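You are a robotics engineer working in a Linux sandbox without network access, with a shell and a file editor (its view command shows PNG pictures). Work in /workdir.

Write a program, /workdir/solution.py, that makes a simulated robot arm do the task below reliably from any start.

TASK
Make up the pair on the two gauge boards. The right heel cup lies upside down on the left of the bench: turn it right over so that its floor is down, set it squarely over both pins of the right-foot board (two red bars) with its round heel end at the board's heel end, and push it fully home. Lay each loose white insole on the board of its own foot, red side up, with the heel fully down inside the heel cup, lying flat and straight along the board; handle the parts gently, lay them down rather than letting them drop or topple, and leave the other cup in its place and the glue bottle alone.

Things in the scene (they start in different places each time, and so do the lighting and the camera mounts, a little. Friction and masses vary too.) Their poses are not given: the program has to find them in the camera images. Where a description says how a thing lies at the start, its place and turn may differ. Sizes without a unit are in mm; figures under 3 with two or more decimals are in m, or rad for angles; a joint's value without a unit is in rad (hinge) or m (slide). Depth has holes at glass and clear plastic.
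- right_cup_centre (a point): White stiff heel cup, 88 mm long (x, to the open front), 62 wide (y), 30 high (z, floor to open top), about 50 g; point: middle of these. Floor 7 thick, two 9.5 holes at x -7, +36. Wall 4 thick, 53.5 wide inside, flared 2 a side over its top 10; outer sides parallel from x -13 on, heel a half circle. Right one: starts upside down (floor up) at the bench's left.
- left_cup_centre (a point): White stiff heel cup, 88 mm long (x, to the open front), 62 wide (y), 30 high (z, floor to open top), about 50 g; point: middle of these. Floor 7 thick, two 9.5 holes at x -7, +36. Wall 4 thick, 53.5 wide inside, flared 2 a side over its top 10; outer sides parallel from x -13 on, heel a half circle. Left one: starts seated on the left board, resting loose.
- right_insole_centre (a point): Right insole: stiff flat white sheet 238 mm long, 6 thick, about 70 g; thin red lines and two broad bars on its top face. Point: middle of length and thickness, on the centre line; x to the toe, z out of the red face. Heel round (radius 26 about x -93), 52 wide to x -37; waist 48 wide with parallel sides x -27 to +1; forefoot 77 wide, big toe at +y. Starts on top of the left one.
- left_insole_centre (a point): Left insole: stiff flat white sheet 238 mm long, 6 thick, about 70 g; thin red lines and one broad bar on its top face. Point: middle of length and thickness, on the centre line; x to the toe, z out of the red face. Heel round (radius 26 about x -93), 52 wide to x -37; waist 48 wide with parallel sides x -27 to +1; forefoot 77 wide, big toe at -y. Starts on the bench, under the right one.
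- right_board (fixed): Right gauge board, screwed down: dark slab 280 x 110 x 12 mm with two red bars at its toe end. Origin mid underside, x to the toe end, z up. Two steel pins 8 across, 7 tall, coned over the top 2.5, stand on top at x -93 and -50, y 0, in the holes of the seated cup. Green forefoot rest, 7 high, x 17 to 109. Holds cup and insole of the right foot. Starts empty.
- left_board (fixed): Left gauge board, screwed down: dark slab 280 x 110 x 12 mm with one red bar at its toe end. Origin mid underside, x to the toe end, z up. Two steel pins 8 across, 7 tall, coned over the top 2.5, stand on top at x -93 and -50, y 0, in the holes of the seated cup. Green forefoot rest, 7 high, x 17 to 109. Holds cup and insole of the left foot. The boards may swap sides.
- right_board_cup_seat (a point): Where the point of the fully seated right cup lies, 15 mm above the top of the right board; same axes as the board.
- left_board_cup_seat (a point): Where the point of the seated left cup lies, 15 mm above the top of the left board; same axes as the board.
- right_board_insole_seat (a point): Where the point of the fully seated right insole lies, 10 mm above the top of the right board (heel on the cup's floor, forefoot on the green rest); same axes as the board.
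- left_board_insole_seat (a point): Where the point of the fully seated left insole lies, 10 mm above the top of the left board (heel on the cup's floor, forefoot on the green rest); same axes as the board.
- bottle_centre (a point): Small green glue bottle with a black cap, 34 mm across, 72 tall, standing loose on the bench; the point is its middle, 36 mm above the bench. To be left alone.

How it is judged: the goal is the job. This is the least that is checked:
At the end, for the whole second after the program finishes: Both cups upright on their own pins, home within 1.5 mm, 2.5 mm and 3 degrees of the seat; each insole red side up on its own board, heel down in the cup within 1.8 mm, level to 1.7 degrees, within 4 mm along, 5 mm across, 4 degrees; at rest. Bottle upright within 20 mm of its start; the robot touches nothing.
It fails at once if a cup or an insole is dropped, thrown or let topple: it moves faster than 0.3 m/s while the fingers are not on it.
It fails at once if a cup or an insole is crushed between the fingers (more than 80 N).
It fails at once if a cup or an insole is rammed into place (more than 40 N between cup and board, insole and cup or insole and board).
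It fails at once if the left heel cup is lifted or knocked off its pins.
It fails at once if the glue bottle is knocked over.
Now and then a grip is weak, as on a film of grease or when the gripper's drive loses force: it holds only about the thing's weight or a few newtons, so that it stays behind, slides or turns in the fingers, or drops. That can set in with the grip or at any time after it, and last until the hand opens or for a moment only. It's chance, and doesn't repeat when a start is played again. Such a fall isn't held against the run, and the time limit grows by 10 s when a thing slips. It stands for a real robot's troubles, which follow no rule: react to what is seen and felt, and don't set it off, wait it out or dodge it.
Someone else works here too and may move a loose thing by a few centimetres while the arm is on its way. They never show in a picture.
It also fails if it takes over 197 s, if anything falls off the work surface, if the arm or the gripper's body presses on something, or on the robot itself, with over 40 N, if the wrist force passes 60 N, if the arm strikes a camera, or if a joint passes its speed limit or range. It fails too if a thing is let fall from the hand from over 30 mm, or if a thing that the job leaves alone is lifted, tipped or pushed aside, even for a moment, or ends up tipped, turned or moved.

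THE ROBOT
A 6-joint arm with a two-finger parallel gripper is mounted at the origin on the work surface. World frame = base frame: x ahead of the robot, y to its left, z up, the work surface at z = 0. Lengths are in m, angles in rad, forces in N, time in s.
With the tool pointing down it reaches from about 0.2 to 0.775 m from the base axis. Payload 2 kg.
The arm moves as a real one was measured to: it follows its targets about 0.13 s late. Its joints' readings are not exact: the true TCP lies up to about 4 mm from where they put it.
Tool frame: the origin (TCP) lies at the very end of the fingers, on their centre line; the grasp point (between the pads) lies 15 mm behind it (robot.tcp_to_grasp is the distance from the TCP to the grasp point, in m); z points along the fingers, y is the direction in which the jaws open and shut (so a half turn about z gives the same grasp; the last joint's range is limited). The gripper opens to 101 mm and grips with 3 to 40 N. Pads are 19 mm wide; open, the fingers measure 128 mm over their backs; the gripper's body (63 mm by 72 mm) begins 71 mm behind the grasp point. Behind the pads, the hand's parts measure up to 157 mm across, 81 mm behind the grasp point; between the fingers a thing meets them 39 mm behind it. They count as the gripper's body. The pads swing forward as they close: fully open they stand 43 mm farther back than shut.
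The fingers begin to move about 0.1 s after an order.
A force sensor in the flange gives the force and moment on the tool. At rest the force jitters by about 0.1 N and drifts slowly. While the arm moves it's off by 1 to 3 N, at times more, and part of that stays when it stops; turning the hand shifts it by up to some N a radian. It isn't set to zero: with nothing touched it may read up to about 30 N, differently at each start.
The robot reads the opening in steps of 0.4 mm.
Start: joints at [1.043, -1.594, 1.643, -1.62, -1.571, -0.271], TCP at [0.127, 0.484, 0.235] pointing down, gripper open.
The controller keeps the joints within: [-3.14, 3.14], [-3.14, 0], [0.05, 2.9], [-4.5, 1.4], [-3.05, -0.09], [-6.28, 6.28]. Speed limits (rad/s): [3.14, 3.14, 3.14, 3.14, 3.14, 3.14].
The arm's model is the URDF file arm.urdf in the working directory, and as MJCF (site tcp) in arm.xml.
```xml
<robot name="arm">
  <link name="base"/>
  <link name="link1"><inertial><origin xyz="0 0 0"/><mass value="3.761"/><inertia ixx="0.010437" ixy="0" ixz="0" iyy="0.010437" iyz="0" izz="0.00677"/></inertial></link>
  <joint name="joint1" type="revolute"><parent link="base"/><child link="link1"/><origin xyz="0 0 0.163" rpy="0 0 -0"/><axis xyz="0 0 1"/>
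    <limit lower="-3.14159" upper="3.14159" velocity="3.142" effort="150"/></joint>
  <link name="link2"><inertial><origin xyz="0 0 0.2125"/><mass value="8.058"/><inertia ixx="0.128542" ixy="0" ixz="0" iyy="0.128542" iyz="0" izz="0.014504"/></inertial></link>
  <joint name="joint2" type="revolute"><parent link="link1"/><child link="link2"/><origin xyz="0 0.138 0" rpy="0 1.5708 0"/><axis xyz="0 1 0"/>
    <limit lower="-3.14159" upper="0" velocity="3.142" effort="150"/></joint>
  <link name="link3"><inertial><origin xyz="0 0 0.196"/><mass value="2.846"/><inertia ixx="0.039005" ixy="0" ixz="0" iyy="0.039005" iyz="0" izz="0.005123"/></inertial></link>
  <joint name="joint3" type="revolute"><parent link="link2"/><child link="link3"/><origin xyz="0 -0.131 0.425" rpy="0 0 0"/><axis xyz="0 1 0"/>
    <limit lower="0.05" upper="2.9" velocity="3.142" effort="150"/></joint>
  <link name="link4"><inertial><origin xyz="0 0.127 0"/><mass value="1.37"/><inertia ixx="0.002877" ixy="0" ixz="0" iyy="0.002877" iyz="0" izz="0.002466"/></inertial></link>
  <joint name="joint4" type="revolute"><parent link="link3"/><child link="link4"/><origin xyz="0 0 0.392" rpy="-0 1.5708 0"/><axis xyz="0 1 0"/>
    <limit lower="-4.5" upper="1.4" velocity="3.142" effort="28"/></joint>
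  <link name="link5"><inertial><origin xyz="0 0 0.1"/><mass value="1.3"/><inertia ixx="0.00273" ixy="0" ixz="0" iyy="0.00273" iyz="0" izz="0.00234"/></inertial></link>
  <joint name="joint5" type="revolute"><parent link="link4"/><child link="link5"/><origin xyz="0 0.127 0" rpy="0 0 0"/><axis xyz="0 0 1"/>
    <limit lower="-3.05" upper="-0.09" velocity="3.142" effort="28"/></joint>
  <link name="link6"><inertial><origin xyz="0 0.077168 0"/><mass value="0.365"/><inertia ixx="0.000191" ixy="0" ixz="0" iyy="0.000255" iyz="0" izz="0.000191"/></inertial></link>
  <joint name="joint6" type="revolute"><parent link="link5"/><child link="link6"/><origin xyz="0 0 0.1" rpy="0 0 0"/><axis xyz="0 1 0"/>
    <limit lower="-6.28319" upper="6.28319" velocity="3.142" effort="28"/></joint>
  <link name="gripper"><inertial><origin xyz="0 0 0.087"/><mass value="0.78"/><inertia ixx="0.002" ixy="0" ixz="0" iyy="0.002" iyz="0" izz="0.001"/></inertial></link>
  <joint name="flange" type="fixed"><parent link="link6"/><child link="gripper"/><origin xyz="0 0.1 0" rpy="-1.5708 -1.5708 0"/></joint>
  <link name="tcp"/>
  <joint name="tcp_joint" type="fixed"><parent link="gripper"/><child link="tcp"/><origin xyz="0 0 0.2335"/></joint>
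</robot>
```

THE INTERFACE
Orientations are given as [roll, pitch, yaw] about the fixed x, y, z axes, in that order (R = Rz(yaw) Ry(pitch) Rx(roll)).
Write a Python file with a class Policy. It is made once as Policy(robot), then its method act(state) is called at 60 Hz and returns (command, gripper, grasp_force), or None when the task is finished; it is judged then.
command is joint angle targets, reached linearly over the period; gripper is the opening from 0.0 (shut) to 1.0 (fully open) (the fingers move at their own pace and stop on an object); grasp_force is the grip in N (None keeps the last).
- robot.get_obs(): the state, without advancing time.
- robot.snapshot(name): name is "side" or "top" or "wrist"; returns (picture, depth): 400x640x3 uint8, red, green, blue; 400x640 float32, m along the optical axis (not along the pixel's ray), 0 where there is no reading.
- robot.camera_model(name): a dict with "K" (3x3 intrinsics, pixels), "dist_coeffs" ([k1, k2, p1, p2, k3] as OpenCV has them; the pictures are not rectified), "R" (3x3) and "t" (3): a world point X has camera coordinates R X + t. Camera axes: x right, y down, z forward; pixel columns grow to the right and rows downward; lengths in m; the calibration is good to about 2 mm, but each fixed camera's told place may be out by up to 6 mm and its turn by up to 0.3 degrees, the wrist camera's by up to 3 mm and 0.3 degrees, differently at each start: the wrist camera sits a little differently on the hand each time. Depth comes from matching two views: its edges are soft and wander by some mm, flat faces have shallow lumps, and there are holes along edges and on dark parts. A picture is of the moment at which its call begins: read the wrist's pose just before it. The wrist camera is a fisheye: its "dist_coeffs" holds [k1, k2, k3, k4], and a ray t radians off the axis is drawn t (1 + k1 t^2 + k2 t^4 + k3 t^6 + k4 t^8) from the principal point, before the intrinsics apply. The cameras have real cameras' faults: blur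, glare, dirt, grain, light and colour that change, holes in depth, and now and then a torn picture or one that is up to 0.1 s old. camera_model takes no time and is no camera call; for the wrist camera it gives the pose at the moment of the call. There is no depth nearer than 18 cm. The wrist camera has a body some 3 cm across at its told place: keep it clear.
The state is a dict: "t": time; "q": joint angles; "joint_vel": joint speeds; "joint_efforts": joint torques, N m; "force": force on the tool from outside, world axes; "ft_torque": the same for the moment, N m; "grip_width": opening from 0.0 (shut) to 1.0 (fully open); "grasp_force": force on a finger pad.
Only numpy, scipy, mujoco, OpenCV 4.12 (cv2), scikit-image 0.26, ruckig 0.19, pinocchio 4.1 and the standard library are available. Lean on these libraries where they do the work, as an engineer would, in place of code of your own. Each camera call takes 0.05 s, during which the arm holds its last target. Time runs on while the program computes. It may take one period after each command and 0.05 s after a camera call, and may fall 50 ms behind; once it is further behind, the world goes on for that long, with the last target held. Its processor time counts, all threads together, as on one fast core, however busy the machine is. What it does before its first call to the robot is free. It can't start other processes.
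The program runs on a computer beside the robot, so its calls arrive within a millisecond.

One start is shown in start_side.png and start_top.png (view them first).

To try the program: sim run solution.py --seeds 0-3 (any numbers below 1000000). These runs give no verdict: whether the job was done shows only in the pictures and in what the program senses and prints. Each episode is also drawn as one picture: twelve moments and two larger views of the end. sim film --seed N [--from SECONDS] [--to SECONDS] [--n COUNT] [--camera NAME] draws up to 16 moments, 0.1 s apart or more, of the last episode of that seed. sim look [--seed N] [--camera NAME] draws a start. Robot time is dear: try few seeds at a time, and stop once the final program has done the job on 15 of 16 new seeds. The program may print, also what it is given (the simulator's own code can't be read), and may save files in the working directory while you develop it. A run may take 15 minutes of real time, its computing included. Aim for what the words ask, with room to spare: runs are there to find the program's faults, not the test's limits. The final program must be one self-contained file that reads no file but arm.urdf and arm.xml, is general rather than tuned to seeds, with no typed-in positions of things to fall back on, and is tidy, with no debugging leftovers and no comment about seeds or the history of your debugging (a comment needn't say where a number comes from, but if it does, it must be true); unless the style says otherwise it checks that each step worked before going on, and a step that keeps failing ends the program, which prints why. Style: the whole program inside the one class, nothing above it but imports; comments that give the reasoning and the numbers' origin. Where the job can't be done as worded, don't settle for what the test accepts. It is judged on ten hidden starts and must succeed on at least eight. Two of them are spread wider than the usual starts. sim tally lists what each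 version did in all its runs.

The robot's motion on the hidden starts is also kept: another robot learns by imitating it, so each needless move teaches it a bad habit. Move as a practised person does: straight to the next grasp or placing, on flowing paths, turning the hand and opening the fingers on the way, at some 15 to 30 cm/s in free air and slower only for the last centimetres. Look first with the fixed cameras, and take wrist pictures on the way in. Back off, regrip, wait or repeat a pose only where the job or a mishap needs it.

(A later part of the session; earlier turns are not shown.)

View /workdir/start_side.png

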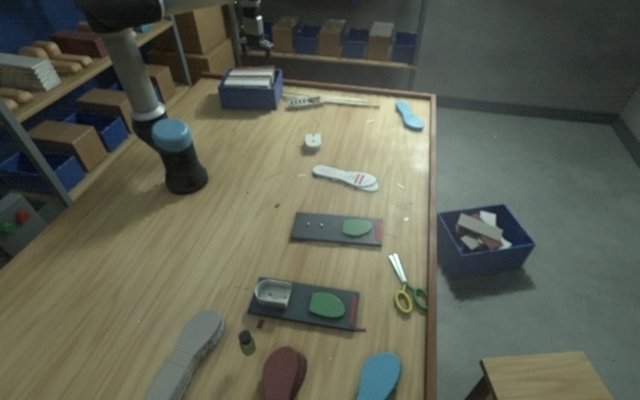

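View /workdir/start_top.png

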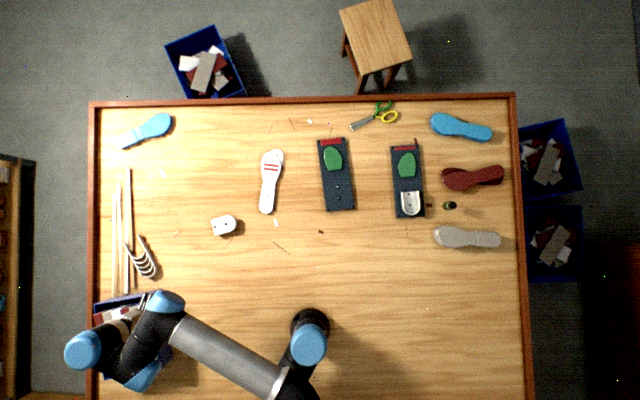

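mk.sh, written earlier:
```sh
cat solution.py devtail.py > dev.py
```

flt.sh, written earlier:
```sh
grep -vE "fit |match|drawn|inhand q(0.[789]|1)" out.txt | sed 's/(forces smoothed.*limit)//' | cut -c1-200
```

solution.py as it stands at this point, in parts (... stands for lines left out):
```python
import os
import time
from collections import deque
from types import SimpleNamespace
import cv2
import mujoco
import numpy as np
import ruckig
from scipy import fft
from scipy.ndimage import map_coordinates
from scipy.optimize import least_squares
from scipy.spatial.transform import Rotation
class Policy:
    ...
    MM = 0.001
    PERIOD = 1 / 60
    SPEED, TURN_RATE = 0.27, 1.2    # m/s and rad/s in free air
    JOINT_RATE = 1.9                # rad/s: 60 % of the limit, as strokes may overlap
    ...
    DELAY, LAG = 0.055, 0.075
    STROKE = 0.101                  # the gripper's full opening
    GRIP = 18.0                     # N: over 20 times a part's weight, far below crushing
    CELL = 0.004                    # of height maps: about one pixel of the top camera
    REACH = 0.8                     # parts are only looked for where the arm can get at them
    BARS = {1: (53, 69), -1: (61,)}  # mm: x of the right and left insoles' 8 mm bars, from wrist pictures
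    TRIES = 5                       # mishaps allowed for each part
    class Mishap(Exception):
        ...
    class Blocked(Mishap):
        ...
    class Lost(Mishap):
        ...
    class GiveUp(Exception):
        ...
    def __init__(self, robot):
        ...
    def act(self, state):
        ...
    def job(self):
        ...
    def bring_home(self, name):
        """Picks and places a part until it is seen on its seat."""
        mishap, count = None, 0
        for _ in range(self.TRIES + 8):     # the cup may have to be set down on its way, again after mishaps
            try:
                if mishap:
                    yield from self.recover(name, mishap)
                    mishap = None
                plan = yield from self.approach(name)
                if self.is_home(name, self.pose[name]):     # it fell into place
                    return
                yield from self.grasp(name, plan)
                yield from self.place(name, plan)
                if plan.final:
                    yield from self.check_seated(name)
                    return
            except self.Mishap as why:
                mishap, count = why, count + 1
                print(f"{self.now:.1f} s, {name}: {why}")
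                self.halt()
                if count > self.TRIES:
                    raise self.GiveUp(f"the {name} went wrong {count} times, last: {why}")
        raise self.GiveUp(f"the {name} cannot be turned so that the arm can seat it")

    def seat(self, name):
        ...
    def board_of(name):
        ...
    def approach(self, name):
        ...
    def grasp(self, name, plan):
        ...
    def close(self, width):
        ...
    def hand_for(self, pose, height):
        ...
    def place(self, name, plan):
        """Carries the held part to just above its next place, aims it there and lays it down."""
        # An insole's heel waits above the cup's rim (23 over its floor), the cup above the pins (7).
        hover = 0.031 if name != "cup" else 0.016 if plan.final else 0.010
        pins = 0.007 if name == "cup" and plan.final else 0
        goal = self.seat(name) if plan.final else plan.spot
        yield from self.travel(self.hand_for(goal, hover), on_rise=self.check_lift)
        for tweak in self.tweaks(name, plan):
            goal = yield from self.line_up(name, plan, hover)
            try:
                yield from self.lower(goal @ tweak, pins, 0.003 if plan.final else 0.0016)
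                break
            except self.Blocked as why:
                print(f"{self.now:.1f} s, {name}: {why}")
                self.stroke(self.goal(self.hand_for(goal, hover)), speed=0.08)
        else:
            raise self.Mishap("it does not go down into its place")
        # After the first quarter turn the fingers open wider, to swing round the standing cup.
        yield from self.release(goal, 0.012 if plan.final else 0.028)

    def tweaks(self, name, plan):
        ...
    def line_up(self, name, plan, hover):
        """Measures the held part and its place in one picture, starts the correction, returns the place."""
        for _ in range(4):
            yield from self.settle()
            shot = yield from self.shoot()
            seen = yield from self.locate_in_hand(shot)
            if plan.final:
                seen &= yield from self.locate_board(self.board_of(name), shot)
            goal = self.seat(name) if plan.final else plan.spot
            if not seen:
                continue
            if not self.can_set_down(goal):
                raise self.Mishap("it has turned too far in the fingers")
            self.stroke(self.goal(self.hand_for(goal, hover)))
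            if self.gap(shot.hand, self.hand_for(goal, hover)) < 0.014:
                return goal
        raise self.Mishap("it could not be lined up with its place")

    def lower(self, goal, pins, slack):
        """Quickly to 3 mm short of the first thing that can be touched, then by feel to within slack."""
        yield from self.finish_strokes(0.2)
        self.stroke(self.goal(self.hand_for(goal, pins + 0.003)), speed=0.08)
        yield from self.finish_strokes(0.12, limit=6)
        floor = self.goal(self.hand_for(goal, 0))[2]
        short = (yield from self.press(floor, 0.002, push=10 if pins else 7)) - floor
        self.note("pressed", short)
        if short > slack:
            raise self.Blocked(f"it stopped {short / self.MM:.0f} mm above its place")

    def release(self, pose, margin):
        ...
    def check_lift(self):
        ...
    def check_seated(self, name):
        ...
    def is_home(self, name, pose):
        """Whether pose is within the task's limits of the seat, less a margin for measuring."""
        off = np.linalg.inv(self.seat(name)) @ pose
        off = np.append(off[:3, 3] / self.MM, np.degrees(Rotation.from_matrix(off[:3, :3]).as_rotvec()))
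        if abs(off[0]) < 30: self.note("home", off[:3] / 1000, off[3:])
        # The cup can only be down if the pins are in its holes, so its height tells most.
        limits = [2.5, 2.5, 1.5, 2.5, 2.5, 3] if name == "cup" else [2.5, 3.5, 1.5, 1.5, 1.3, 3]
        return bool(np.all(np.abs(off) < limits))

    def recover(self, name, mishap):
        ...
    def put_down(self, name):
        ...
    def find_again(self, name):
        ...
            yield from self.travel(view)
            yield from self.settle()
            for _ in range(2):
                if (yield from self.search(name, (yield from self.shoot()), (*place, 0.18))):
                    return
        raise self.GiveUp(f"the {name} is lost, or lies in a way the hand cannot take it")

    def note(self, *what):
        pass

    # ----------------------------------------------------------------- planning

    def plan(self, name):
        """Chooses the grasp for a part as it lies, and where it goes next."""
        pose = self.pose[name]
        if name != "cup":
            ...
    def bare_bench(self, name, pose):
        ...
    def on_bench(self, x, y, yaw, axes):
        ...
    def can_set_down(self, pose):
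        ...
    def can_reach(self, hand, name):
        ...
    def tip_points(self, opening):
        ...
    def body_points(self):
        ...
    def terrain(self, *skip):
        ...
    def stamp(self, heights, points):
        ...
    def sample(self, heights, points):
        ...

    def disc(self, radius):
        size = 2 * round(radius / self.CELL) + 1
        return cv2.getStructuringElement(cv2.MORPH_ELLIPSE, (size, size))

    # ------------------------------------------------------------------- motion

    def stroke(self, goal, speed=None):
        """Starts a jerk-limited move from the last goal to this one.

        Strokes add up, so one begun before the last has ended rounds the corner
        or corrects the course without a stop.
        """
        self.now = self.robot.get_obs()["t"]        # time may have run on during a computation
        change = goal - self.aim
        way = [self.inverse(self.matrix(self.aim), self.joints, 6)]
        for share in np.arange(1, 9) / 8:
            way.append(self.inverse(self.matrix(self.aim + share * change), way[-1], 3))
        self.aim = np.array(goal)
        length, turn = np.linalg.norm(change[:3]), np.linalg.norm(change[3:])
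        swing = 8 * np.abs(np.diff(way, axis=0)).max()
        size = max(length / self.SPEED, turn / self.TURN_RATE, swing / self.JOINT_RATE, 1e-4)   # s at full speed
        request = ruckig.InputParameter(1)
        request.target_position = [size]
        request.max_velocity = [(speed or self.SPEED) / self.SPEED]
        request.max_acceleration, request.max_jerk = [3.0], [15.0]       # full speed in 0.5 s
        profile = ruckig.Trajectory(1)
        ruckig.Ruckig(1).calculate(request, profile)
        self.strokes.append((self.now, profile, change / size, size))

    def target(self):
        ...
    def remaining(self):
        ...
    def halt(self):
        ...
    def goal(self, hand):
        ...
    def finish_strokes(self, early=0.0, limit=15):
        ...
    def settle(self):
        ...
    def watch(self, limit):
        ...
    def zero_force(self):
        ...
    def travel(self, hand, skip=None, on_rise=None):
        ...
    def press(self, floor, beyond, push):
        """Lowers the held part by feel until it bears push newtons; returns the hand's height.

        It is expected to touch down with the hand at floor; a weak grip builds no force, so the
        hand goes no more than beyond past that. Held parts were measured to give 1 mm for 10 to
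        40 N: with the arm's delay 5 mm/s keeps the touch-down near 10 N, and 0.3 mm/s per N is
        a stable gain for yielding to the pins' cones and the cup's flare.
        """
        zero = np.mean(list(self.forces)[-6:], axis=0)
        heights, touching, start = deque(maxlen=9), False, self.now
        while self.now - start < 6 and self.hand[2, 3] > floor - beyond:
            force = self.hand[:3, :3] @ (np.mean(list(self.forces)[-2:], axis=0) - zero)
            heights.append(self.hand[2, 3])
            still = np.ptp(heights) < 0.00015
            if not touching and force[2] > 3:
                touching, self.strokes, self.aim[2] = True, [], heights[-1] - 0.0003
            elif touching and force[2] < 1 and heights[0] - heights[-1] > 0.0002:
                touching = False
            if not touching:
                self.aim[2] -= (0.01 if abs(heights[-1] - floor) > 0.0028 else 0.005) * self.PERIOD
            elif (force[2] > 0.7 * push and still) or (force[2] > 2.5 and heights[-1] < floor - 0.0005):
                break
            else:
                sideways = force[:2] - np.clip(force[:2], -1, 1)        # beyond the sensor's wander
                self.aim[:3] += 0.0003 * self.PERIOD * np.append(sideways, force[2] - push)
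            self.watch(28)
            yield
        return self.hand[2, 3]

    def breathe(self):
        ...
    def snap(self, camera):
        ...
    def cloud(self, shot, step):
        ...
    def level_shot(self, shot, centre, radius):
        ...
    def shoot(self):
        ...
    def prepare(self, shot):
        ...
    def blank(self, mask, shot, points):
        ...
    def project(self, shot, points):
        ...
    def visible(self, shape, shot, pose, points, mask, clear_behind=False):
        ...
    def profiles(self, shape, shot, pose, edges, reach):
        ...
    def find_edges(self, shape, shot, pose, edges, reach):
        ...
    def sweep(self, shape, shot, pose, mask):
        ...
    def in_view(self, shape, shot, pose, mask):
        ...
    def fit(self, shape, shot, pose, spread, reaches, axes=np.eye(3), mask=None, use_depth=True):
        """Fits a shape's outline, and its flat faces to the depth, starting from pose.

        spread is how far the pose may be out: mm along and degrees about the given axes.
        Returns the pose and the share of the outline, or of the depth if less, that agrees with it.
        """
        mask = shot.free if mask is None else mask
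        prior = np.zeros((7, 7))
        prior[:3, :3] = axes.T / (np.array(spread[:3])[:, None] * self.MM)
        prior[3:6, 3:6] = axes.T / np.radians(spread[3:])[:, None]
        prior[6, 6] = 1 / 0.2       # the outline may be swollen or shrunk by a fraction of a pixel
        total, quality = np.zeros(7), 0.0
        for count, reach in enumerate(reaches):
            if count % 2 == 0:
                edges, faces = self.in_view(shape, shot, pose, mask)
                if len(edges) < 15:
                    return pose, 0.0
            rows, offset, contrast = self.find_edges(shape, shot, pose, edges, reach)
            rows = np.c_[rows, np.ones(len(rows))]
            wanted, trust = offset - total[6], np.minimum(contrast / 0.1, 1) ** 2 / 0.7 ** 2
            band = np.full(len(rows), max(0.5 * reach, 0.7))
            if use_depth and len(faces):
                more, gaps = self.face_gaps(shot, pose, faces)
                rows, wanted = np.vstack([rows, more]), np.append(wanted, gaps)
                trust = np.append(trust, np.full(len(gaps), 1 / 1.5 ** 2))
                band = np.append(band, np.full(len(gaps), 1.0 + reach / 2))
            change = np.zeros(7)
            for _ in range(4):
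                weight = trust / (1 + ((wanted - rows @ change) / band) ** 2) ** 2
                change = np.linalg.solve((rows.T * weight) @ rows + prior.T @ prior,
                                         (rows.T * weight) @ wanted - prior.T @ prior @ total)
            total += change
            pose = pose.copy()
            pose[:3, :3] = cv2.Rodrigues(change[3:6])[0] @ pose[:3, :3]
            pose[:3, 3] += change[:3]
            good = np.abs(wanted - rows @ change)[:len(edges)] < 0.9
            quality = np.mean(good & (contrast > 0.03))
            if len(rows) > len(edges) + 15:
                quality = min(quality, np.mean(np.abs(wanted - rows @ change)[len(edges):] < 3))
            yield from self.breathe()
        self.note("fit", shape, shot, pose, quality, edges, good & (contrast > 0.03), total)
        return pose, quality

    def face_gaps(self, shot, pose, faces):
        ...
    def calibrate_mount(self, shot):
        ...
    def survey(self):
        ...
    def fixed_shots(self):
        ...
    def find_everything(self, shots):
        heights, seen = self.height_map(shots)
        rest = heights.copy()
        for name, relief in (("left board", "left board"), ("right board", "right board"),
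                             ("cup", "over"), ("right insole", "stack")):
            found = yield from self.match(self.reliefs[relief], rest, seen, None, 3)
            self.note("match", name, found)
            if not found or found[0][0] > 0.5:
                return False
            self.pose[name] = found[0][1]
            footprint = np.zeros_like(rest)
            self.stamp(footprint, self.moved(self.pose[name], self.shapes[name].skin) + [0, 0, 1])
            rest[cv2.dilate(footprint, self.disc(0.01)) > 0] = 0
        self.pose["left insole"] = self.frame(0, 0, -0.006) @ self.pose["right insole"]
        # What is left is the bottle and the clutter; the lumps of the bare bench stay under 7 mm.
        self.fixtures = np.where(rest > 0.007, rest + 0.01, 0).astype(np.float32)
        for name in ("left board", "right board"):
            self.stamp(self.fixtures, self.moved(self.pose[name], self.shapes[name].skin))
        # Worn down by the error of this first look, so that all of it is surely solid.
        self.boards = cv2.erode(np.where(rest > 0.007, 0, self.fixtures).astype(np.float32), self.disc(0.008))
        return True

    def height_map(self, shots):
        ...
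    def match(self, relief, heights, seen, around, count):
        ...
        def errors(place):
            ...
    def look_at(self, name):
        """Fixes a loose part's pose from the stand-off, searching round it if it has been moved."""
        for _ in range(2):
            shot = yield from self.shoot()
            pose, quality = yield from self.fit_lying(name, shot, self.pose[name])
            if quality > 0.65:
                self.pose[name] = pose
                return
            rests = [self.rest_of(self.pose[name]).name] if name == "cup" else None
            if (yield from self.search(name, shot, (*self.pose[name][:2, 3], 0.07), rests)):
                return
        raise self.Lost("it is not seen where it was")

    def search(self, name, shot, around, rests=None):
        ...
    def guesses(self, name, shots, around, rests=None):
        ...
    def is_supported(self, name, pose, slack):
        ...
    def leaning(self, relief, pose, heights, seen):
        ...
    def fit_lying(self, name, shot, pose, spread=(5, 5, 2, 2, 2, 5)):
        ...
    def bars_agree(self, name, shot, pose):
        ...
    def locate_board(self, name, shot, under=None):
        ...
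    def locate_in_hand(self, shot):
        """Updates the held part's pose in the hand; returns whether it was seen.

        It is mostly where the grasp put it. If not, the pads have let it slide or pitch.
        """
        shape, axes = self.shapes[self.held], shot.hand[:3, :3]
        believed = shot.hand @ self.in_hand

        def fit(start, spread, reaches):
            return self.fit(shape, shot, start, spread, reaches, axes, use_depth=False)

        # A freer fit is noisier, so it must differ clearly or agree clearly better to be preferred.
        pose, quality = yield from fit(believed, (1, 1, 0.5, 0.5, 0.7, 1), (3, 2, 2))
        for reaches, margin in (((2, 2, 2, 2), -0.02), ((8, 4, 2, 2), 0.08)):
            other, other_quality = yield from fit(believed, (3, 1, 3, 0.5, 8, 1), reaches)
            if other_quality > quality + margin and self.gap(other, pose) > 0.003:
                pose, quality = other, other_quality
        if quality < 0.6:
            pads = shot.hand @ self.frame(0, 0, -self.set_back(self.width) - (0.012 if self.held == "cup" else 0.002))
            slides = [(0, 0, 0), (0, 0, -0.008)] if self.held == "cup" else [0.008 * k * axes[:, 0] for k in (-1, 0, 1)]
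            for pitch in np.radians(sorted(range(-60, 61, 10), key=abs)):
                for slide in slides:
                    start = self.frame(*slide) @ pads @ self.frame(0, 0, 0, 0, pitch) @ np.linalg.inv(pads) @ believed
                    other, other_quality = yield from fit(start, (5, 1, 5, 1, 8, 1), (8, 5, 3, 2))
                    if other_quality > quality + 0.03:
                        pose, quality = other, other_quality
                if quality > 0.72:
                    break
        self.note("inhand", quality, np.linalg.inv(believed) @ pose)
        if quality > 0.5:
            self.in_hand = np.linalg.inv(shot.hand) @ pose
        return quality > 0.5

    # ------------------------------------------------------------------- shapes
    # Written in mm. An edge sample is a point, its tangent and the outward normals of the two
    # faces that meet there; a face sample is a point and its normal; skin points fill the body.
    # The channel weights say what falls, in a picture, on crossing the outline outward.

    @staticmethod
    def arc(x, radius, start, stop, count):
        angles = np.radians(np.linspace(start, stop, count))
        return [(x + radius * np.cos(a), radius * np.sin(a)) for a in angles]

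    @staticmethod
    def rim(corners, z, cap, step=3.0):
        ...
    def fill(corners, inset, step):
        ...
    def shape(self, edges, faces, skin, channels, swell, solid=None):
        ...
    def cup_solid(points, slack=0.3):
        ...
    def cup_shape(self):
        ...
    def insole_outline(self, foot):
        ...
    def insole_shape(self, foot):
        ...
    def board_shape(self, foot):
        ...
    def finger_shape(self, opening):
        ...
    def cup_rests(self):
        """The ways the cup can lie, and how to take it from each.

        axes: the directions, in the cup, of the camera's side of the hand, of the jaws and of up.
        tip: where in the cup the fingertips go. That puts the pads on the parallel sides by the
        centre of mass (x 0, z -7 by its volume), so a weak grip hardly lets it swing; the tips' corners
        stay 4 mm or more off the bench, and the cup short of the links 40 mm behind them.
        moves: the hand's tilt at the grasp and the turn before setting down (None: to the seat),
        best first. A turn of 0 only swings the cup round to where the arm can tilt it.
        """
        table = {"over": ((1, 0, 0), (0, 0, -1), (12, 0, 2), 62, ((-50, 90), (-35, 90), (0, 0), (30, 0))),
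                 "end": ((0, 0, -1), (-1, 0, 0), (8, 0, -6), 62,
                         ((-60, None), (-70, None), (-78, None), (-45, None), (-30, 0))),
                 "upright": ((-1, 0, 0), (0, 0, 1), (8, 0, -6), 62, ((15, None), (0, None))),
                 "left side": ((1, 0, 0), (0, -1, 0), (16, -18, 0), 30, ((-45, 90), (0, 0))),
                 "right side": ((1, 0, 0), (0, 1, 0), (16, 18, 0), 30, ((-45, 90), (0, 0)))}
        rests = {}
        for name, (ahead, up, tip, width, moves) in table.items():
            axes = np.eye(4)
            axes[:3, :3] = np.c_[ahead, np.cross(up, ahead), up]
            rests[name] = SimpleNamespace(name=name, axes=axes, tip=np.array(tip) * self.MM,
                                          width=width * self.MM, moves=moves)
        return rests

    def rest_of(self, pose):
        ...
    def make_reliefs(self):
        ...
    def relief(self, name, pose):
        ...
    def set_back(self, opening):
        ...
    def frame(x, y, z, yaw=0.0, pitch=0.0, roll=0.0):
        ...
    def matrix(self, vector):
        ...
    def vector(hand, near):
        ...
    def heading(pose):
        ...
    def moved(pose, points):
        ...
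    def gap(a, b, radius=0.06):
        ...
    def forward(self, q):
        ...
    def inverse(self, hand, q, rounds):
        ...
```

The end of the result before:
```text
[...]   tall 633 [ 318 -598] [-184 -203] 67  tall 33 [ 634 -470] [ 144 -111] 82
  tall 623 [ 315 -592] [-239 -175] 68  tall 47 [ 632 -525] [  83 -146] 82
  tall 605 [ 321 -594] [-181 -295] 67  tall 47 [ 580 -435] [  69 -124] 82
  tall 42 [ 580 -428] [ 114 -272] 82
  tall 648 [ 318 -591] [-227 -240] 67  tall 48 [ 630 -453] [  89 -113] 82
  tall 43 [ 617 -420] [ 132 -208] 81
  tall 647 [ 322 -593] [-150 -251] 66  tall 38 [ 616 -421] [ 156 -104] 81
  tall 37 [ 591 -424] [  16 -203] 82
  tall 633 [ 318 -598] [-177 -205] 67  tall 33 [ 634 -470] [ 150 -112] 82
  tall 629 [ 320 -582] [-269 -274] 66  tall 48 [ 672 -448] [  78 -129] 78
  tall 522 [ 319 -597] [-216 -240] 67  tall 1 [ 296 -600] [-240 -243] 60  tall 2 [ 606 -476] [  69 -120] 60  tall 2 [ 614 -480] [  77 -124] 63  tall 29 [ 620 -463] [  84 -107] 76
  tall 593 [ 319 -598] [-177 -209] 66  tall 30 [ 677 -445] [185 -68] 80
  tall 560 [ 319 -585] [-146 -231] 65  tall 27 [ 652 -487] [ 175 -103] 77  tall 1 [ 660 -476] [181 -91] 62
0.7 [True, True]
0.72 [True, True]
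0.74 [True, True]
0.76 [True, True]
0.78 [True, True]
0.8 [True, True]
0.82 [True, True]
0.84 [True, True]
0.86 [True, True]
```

```bash
cd /workdir && sh mk.sh && (cat dev.py; cat <<'E'
_D=Policy
class Policy(_D):
    def plan(s,name):
        k=int(abs(s.pose['right board'][1,3])*100)%2 if not hasattr(s,'kk') else s.kk; s.kk=k
        s.rests['end'].moves=(((-78,None),(-30,0)),((-70,None),(-30,0)))[k]
        if name=='cup': print('tilt',s.rests['end'].moves[0],end=' ')
        return super().plan(name)
E
) > p3.py; sim run p3.py --seeds 50-53 > out.txt; sh flt.sh
```

```text
seed 50: ran (34.98 s, 0.37 s of it while the program computed)
  peaks : {'wrist_N': 7.54, 'joint_speed': 0.42}
  printed:
    7.98 PRESS cup 0.7s peak 5.6 grip 21 side  [-0.01  0.  ]
    7.98 pressed 0.14415475546644685
    17.32 PRESS cup 1.5s peak 8.6 grip 25 side [-0.06 -0.82  0.73] [-0.06  0.  ]
    17.32 pressed 0.4168546325114247
    18.18 home [ 0.01 -0.12  0.21] [-0.   -0.01  0.38]
    20.40 home [  4.8  424.36 -13.08] [-0.    0.01 -3.01]
    25.32 PRESS right insole 0.7s peak 5.6 grip 18 side  [0. 0.]
    25.32 pressed 0.2698133738577996
    26.18 home [ 0.08  0.04 -0.05] [0.   0.02 0.01]
    32.77 PRESS left insole 0.7s peak 7.0 grip 18 side  [0. 0.]
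    32.77 pressed 0.3175737835606346
    33.62 home [ 0.22  0.04 -0.06] [ 0.    0.01 -0.12]
    Done: the cup and both insoles were seen on their seats.
    saved 57_-33
seed 51: ran (36.55 s, 0.32 s of it while the program computed)
  peaks : {'wrist_N': 6.35, 'joint_speed': 0.48}
  printed:
    tilt (-70, None) 2.50 home [ 21.07 622.46 -12.02] [ -97.   -151.62    0.  ]
    7.40 PRESS cup 0.9s peak 5.7 grip 24 side  [-0.03  0.  ]
    7.40 pressed 0.5300237467711078
    tilt (-70, None) 9.83 home [ 17.39 618.85  17.16] [ 36.01  84.68 -36.01]
    16.17 PRESS cup 1.3s peak 7.8 grip 25 side [ 0.31 -0.18  0.06] [0. 0.]
    16.17 pressed 0.43340324516309875
    17.03 home [ 0.19 -0.09  0.1 ] [-0.01 -0.    0.1 ]
    24.60 PRESS right insole 0.7s peak 7.1 grip 18 side  [-0.  0.]
    24.60 pressed 0.3532305094927149
    25.47 home [ 0.18  0.19 -0.08] [0.   0.   0.04]
    34.38 PRESS left insole 0.7s peak 5.9 grip 18 side  [0. 0.]
    34.38 pressed 0.15815880684562703
    35.23 home [1.85 0.07 0.16] [-0.   -0.01 -0.16]
    Done: the cup and both insoles were seen on their seats.
    saved 52_-18
seed 52: ran (38.94 s, 0.47 s of it while the program computed)
  peaks : {'wrist_N': 7.68, 'joint_speed': 0.46}
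  printed:
    4.7 s, cup: it is not held firmly
    4.7 s, cup: it slipped out of the fingers
    12.24 PRESS cup 0.5s peak 5.9 grip 21 side  [-0.  0.]
    12.24 pressed 0.9014315832135966
    tilt (-70, None) 16.14 inhand q0.67 [-0.86 -0.26  0.16] [ 0.08  0.08 -0.02]
    20.29 PRESS cup 1.4s peak 7.6 grip 25 side [ 0.08 -0.54  0.21] [-0.01  0.  ]
    20.29 pressed 1.2012975690332968
    21.16 home [ 0.94 -0.1   0.49] [-0.   -0.01  0.13]
    23.9 s, right insole: it stayed behind
    28.89 PRESS right insole 0.5s peak 6.3 grip 18 side  [0. 0.]
    28.89 pressed 1.1642162126182087
    29.76 home [1.   0.41 0.47] [-0.   -0.01  0.39]
    36.77 PRESS left insole 0.6s peak 5.9 grip 18 side  [-0.    0.01]
    36.77 pressed 0.9103819051456044
    37.62 home [0.49 0.13 0.35] [-0.   -0.01  0.03]
    Done: the cup and both insoles were seen on their seats.
    saved 55_-5
seed 53: ran (31.88 s, 0.35 s of it while the program computed)
  peaks : {'wrist_N': 7.45, 'joint_speed': 0.5}
  printed:
    7.67 PRESS cup 0.6s peak 5.4 grip 29 side  [-0.04  0.  ]
    7.67 pressed 1.2909646055918842
    15.63 PRESS cup 1.3s peak 7.6 grip 25 side [-0.37 -0.41  1.06] [-0.01  0.  ]
    15.63 pressed 1.004511148617061
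    16.50 home [ 0.21 -0.09  0.5 ] [-0.01 -0.02  0.1 ]
    21.85 PRESS right insole 0.7s peak 7.0 grip 18 side  [-0.01  0.  ]
    21.85 pressed 0.30754796088419517
    22.72 home [ 0.32  0.24 -0.03] [ 0.    0.01 -0.07]
    29.72 PRESS left insole 0.6s peak 6.9 grip 18 side  [0.   0.01]
    29.72 pressed 0.5223602323705147
    30.58 home [ 0.08 -0.08  0.19] [ 0.    0.01 -0.31]
    Done: the cup and both insoles were seen on their seats.
    saved 56_-6
4 run
```

```bash
cd /workdir && grep -oE "^seed [0-9]+|tilt \(-7[08]" out.txt | uniq; sim film --seed 53 --from 8 --to 17 --n 12 --camera side
```

```text
seed 50
tilt (-78
seed 51
tilt (-70
seed 52
tilt (-70
seed 53
tilt (-78
seed 50
seed 51
seed 52
seed 53
picture: /workdir/pics/part_6_53.png
```

View /workdir/pics/part_6_53.png

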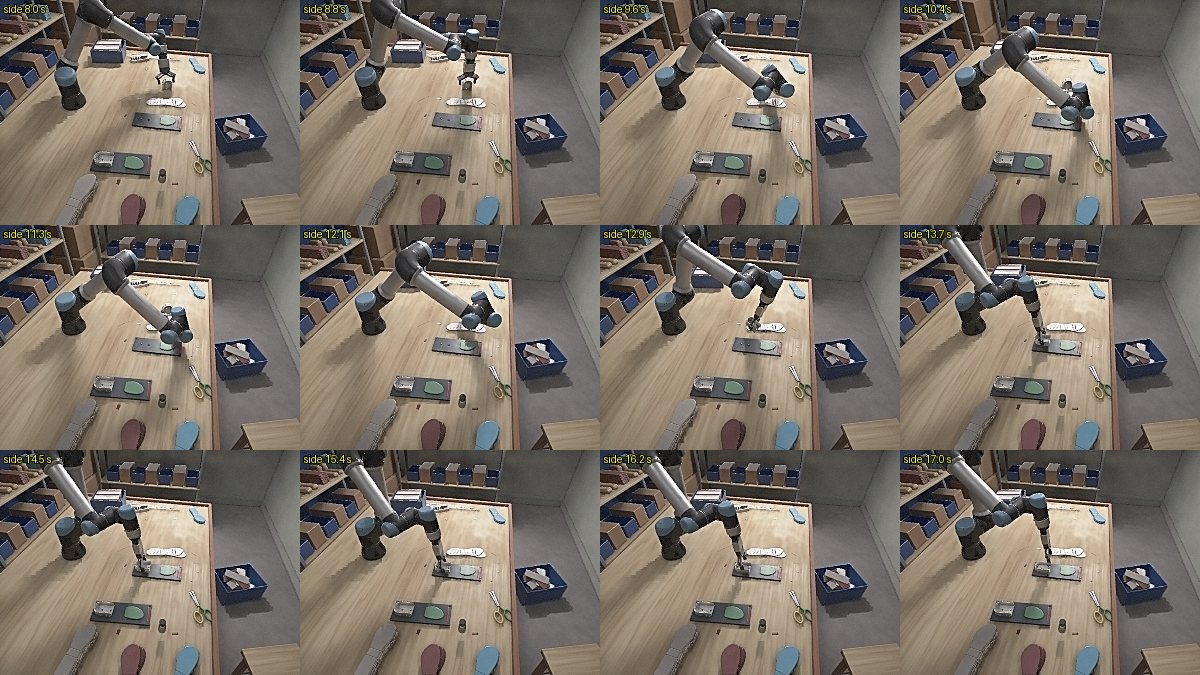

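```bash
cd /workdir && cp solution.py with_notes.py && cat > e.py <<'E'
exec(open('ed.py').read())
rep('''        self.note("pressed", short)\n''','')
rep('''        if abs(off[0]) < 30: self.note("home", off[:3] / 1000, off[3:])\n''','')
rep('''    def note(self, *what):\n        pass\n\n''','')
rep('''        self.note("fit", shape, shot, pose, quality, edges, good & (contrast > 0.03), total)\n''','')
rep('''            self.note("match", name, found)\n''','')
rep('''        self.note("inhand", quality, np.linalg.inv(believed) @ pose)\n''','')
rep('''    # The channel weights say what falls, in a picture, on crossing the outline outward.
''','''    # The channel weights say what falls, in a picture, on crossing the outline outward. The swell
    # is how many pixels the outline shows outside the true edge, from comparing fits with the
    # depth: light bleeds, so the white parts look larger and the dark slabs smaller.
''')
rep('''        goal = self.seat(name) if plan.final else plan.spot
        yield from self.travel(self.hand_for(goal, hover), on_rise=self.check_lift)
''','''        # The hand's height is known to 0.55 mm against touch, so 1.6 mm high means a bad landing.
        # A seat is allowed more, as a part caught on pins or rim stops 7 mm high or more.
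        slack = 0.003 if plan.final else 0.0016
        goal = self.seat(name) if plan.final else plan.spot
        yield from self.travel(self.hand_for(goal, hover), on_rise=self.check_lift)
''')
rep('''pins, 0.003 if plan.final else 0.0016)''','''pins, slack)''')
rep('''            self.watch(28)
''','''            self.watch(28)      # well short of the 40 N that counts as ramming
''')
rep('''        for _ in range(self.TRIES + 8):     # the cup may have to be set down on its way, again after mishaps
''','''        for _ in range(2 * self.TRIES + 3):     # the cup takes up to three moves, and two more for a mishap
''')
rep('''        best first. A turn of 0 only swings the cup round to where the arm can tilt it.
''','''        best first. From its end, a flatter grasp leaves the hand more upright at the seat, which a
        board near the base needs. A turn of 0 only swings the cup round to where the arm can tilt it.
''')
rep('''        """Fixes a loose part's pose from the stand-off, searching round it if it has been moved."""
''','''        """Fixes a loose part's pose from the stand-off, searching round it if it has been moved.

        A right fit mostly has a quality of 0.7 or more, and a wrong one under 0.55.
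        """
''')
save()
E
python3 e.py; grep -n "note" solution.py; awk 'length>120{print FILENAME": "FNR": "length}' solution.py; python3 -m pyflakes solution.py 2>&1 | head; python3 - <<'E'
import re,ast
s=open('/workdir/solution.py').read()
t=ast.parse(s)
print([type(n).__name__ for n in t.body])
for n in ast.walk(t):
    if isinstance(n,ast.FunctionDef):
        if len(re.findall(r'\b%s\b'%n.name,s))<2: print('unused fn',n.name)
        st={x.id for x in ast.walk(n) if isinstance(x,ast.Name) and isinstance(x.ctx,ast.Store)}|{a.arg for a in n.args.args}
        ld={x.id for x in ast.walk(n) if isinstance(x,ast.Name) and isinstance(x.ctx,ast.Load)}
        if st-ld-{'_','self'}: print(n.name,st-ld-{'_','self'})
for a in set(re.findall(r'self\.(\w+)',s)):
    if len(re.findall(r'\b%s\b'%a,s))<2: print('attr',a)
E
grep -n -A14 "table = " solution.py; grep -n -B2 -A22 "def stroke" solution.py
```

```text
['Import', 'Import', 'ImportFrom', 'ImportFrom', 'Import', 'Import', 'Import', 'Import', 'ImportFrom', 'ImportFrom', 'ImportFrom', 'ImportFrom', 'ClassDef']
unused fn __init__
unused fn act
1192:        table = {"over": ((1, 0, 0), (0, 0, -1), (12, 0, 2), 62, ((-50, 90), (-35, 90), (0, 0), (30, 0))),
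1193-                 "end": ((0, 0, -1), (-1, 0, 0), (8, 0, -6), 62,
1194-                         ((-60, None), (-70, None), (-78, None), (-45, None), (-30, 0))),
1195-                 "upright": ((-1, 0, 0), (0, 0, 1), (8, 0, -6), 62, ((15, None), (0, None))),
1196-                 "left side": ((1, 0, 0), (0, -1, 0), (16, -18, 0), 30, ((-45, 90), (0, 0))),
1197-                 "right side": ((1, 0, 0), (0, 1, 0), (16, 18, 0), 30, ((-45, 90), (0, 0)))}
1198-        rests = {}
1199-        for name, (ahead, up, tip, width, moves) in table.items():
1200-            axes = np.eye(4)
1201-            axes[:3, :3] = np.c_[ahead, np.cross(up, ahead), up]
1202-            rests[name] = SimpleNamespace(name=name, axes=axes, tip=np.array(tip) * self.MM,
1203-                                          width=width * self.MM, moves=moves)
1204-        return rests
1205-
1206-    def rest_of(self, pose):
465-    # ------------------------------------------------------------------- motion
466-
467:    def stroke(self, goal, speed=None):
468-        """Starts a jerk-limited move from the last goal to this one.
469-
470-        Strokes add up, so one begun before the last has ended rounds the corner
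471-        or corrects the course without a stop.
472-        """
473-        self.now = self.robot.get_obs()["t"]        # time may have run on during a computation
474-        change = goal - self.aim
475-        way = [self.inverse(self.matrix(self.aim), self.joints, 6)]
476-        for share in np.arange(1, 9) / 8:
477-            way.append(self.inverse(self.matrix(self.aim + share * change), way[-1], 3))
478-        self.aim = np.array(goal)
479-        length, turn = np.linalg.norm(change[:3]), np.linalg.norm(change[3:])
480-        swing = 8 * np.abs(np.diff(way, axis=0)).max()
481-        size = max(length / self.SPEED, turn / self.TURN_RATE, swing / self.JOINT_RATE, 1e-4)   # s at full speed
482-        request = ruckig.InputParameter(1)
483-        request.target_position = [size]
484-        request.max_velocity = [(speed or self.SPEED) / self.SPEED]
485-        request.max_acceleration, request.max_jerk = [3.0], [15.0]       # full speed in 0.5 s
486-        profile = ruckig.Trajectory(1)
487-        ruckig.Ruckig(1).calculate(request, profile)
488-        self.strokes.append((self.now, profile, change / size, size))
489-
```

```bash
cd /workdir && cat > e.py <<'E'
exec(open('ed.py').read())
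rep('self.matrix(self.aim), self.joints, 6)]','self.matrix(self.aim), self.joints, 12)]')
rep('stops 7 mm high or more','stops 4.5 mm high or more')
rep('A right fit mostly has a quality of 0.7 or more, and a wrong one under 0.55.','Most right fits have a quality of 0.7 or more, and most wrong ones under 0.55.')
save()
E
python3 e.py; sim run solution.py --seeds 100-107 | sed 's/(forces smoothed.*limit)//' | cut -c1-200
```

```text
seed 100: ran (33.51 s, 0.38 s of it while the program computed)
  peaks : {'wrist_N': 7.27, 'joint_speed': 0.58}
  printed:
    Done: the cup and both insoles were seen on their seats.
seed 101: ran (33.01 s, 0.36 s of it while the program computed)
  peaks : {'wrist_N': 6.64, 'joint_speed': 0.48}
  printed:
    Done: the cup and both insoles were seen on their seats.
seed 102: ran (34.68 s, 0.38 s of it while the program computed)
  peaks : {'wrist_N': 8.93, 'joint_speed': 0.6}; upsets: ['right_cup was moved 26 mm at 1.4 s']
  printed:
    Done: the cup and both insoles were seen on their seats.
seed 103: ran (34.48 s, 0.4 s of it while the program computed)
  peaks : {'wrist_N': 8.14, 'joint_speed': 0.45}; upsets: ['right_cup was moved 18 mm at 1.8 s']
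  printed:
    Done: the cup and both insoles were seen on their seats.
seed 104: ran (35.47 s, 0.28 s of it while the program computed)
  peaks : {'wrist_N': 8.57, 'joint_speed': 0.42}
  printed:
    Done: the cup and both insoles were seen on their seats.
seed 105: ran (35.79 s, 0.24 s of it while the program computed)
  peaks : {'wrist_N': 7.23, 'joint_speed': 0.39}; upsets: ['right_cup was moved 29 mm at 1.7 s']
  printed:
    Done: the cup and both insoles were seen on their seats.
seed 106: ran (34.38 s, 0.4 s of it while the program computed)
  peaks : {'wrist_N': 6.95, 'joint_speed': 0.55}
  printed:
    4.0 s, cup: it is not held firmly
    4.1 s, cup: it stayed behind
    Done: the cup and both insoles were seen on their seats.
seed 107: ran (33.16 s, 0.31 s of it while the program computed)
  peaks : {'wrist_N': 7.64, 'joint_speed': 0.53}
  printed:
    Done: the cup and both insoles were seen on their seats.
seed 100 drawn, picture: /workdir/pics/film_78_100.png
seed 101 drawn, picture: /workdir/pics/film_78_101.png
seed 102 drawn, picture: /workdir/pics/film_78_102.png
seed 103 drawn, picture: /workdir/pics/film_78_103.png
seed 104 drawn, picture: /workdir/pics/film_78_104.png
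seed 105 drawn, picture: /workdir/pics/film_78_105.png
seed 106 drawn, picture: /workdir/pics/film_78_106.png
seed 107 drawn, picture: /workdir/pics/film_78_107.png
8 run
```

View /workdir/pics/film_78_106.png

```bash
cd /workdir && sim run solution.py --seeds 108-115 | sed 's/(forces smoothed.*limit)//' | cut -c1-200
```

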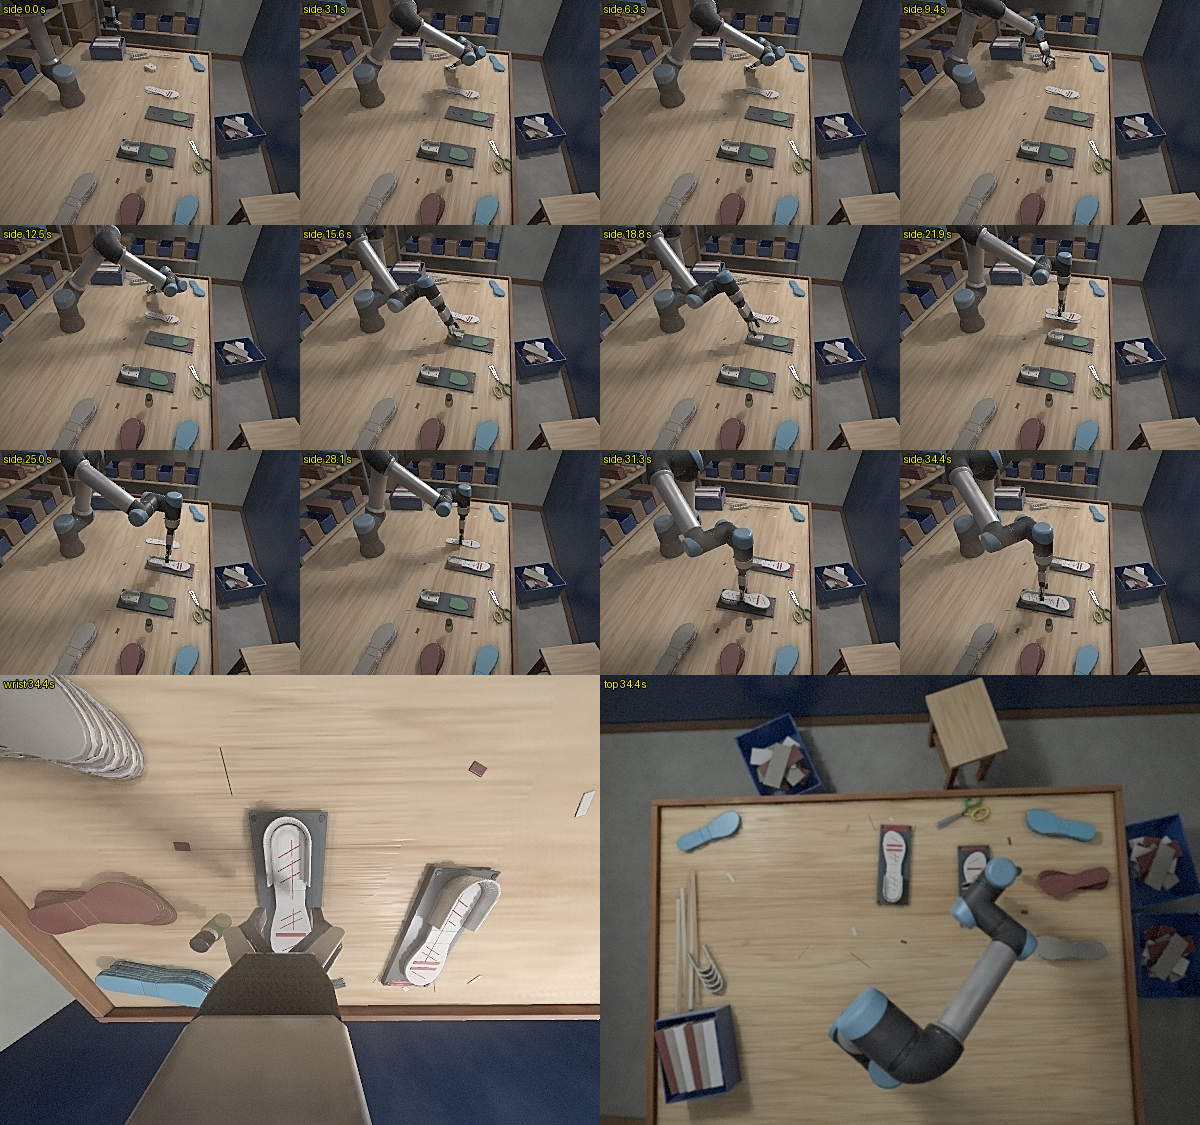

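```text
seed 108: ran (34.25 s, 0.23 s of it while the program computed)
  peaks : {'wrist_N': 7.2, 'joint_speed': 0.56}; upsets: ['right_cup was moved 27 mm at 1.2 s']
  printed:
    Done: the cup and both insoles were seen on their seats.
seed 109: ran (36.42 s, 0.33 s of it while the program computed)
  peaks : {'wrist_N': 7.69, 'joint_speed': 0.6}
  printed:
    19.8 s, right insole: it is not held firmly
    Done: the cup and both insoles were seen on their seats.
seed 110: ran (33.12 s, 0.4 s of it while the program computed)
  peaks : {'wrist_N': 5.18, 'joint_speed': 0.5}
  printed:
    Done: the cup and both insoles were seen on their seats.
seed 111: ran (35.41 s, 0.41 s of it while the program computed)
  peaks : {'wrist_N': 7.02, 'joint_speed': 0.49}
  printed:
    28.3 s, left insole: it stayed behind
    Done: the cup and both insoles were seen on their seats.
seed 112: ran (33.93 s, 0.2 s of it while the program computed)
  peaks : {'wrist_N': 6.75, 'joint_speed': 0.42}
  printed:
    Done: the cup and both insoles were seen on their seats.
seed 113: ran (36.73 s, 0.22 s of it while the program computed)
  peaks : {'wrist_N': 7.14, 'joint_speed': 0.4}
  printed:
    Done: the cup and both insoles were seen on their seats.
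seed 114: ran (35.02 s, 0.23 s of it while the program computed)
  peaks : {'wrist_N': 13.68, 'joint_speed': 0.55}
  printed:
    7.5 s, cup: it stopped 4 mm above its place
    Done: the cup and both insoles were seen on their seats.
seed 115: ran (31.02 s, 0.24 s of it while the program computed)
  peaks : {'wrist_N': 7.48, 'joint_speed': 0.6}
  printed:
    Done: the cup and both insoles were seen on their seats.
seed 108 drawn, picture: /workdir/pics/film_86_108.png
seed 109 drawn, picture: /workdir/pics/film_86_109.png
seed 110 drawn, picture: /workdir/pics/film_86_110.png
seed 111 drawn, picture: /workdir/pics/film_86_111.png
seed 112 drawn, picture: /workdir/pics/film_86_112.png
seed 113 drawn, picture: /workdir/pics/film_86_113.png
seed 114 drawn, picture: /workdir/pics/film_86_114.png
seed 115 drawn, picture: /workdir/pics/film_86_115.png
8 run
```

```bash
cd /workdir && python3 - <<'E'
import cv2,glob,numpy as np
T=[]
for s in range(100,116):
    f=glob.glob('pics/film_*_%d.png'%s)[-1]; im=cv2.imread(f)[675:,:600][80:350,30:570].copy()
    cv2.putText(im,str(s),(5,22),0,.8,(0,0,255),2); T.append(cv2.resize(im,(480,240)))
cv2.imwrite('pics/ends.png',np.vstack([np.hstack(T[i:i+4]) for i in range(0,16,4)]))
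E
sim film --seed 114 --from 6.6 --to 11.5 --n 16 --camera wrist; sim tally | tail -8
```

View /workdir/pics/ends.png

```text
picture: /workdir/pics/part_7_114.png
version 10, p2.py: 1 runs, on seeds 7; peak wrist force 7 N, highest fall 0 mm, largest shift of a thing to be left alone 0 mm
version 11, dev.py: 8 runs, on seeds 20-27; peak wrist force 13 N, highest fall 0 mm, largest shift of a thing to be left alone 0 mm
version 12, p2.py: 1 runs, on seeds 7; peak wrist force 7 N, highest fall 0 mm, largest shift of a thing to be left alone 0 mm
version 13, p2.py: 8 runs, on seeds 30-37; peak wrist force 66 N, highest fall 33 mm, largest shift of a thing to be left alone 0 mm
version 14, p2.py: 4 runs, on seeds 31,33-35; peak wrist force 17 N, highest fall 20 mm, largest shift of a thing to be left alone 0 mm
version 15, p2.py: 6 runs, on seeds 40-45; peak wrist force 8 N, highest fall 20 mm, largest shift of a thing to be left alone 0 mm
version 16, p3.py: 4 runs, on seeds 50-53; peak wrist force 8 N, highest fall 0 mm, largest shift of a thing to be left alone 0 mm
version 17, solution.py as it stands: 16 runs, on seeds 100-115; peak wrist force 14 N, highest fall 0 mm, largest shift of a thing to be left alone 0 mm
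```

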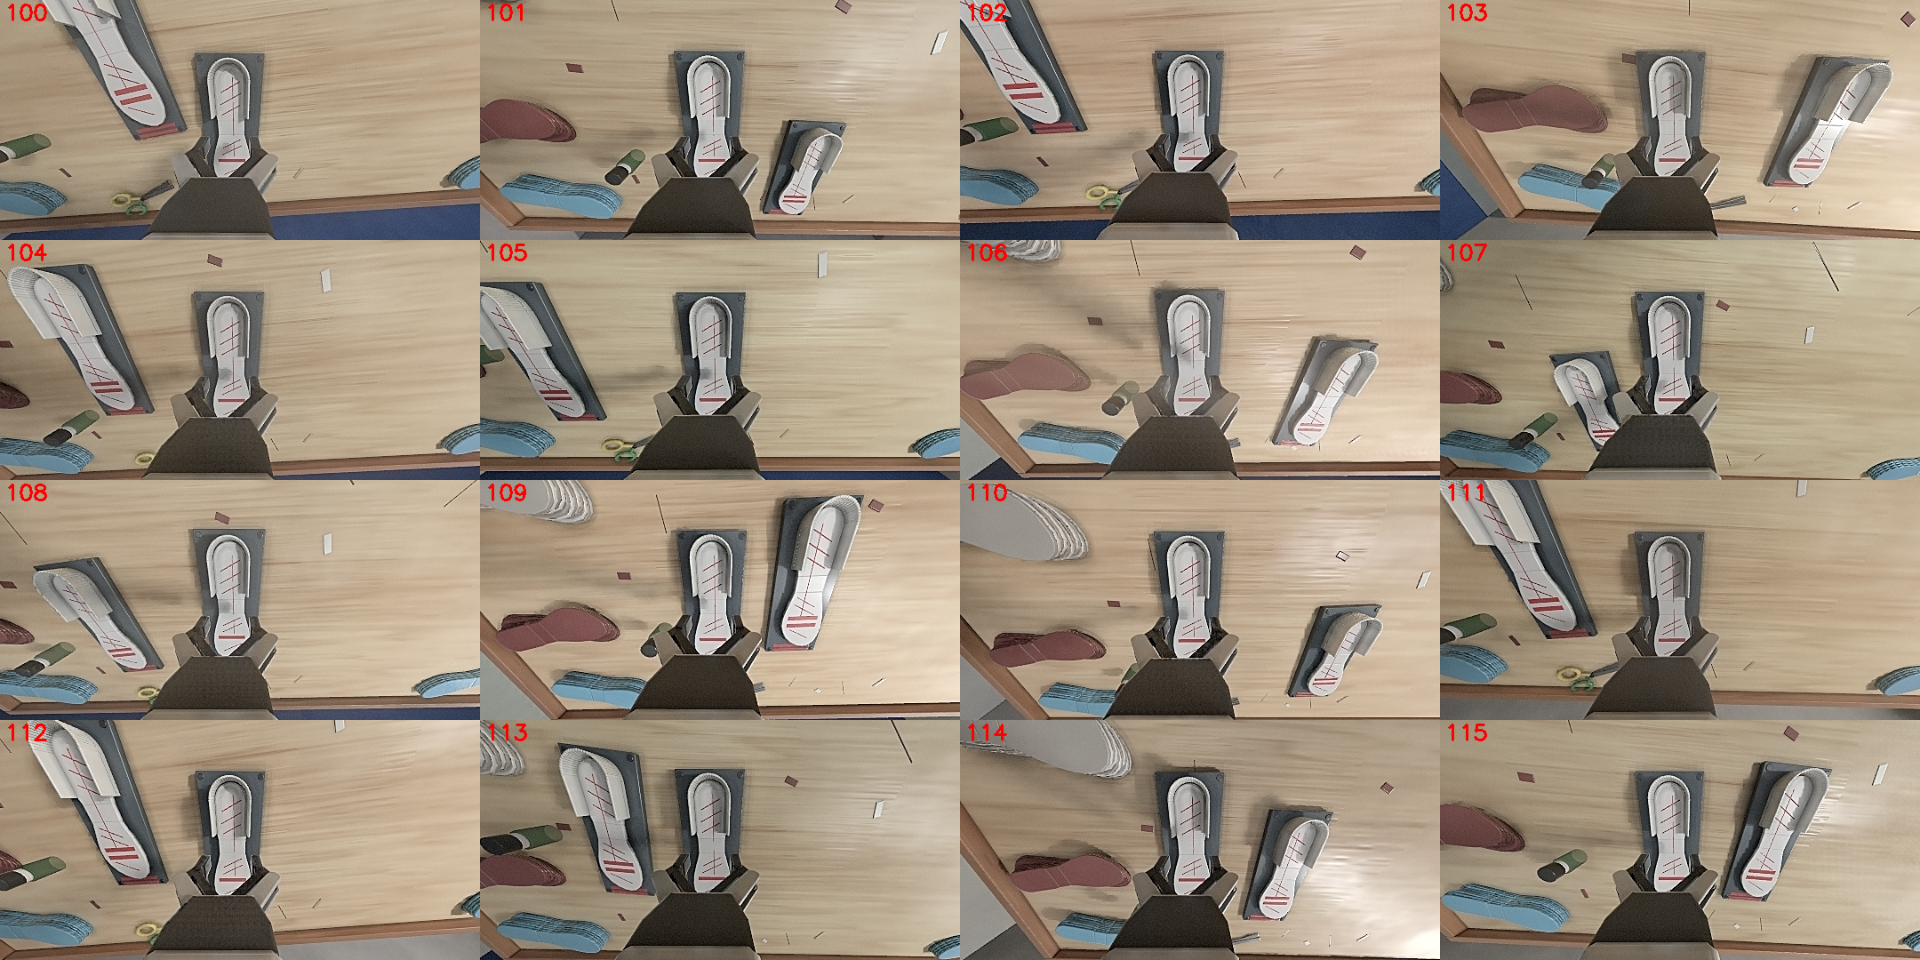

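View /workdir/pics/part_7_114.png

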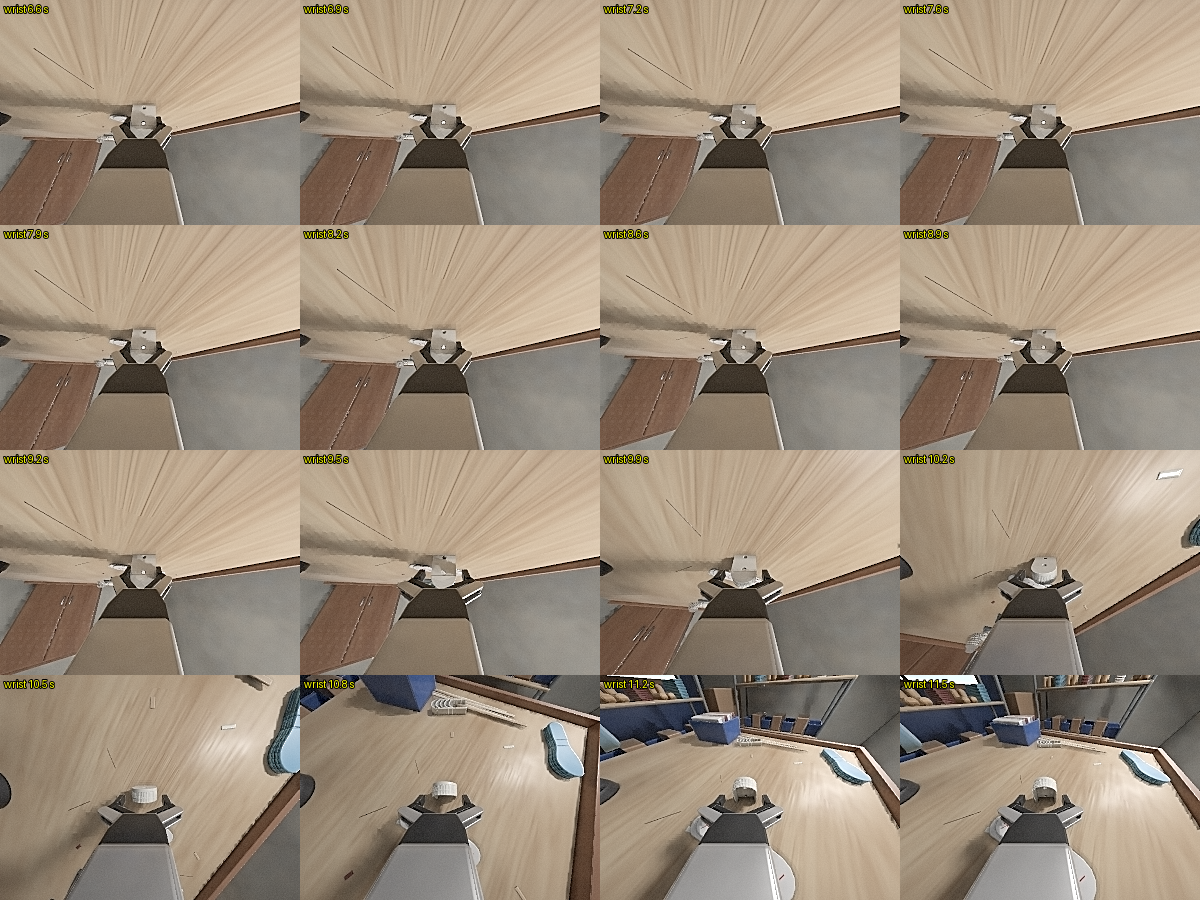

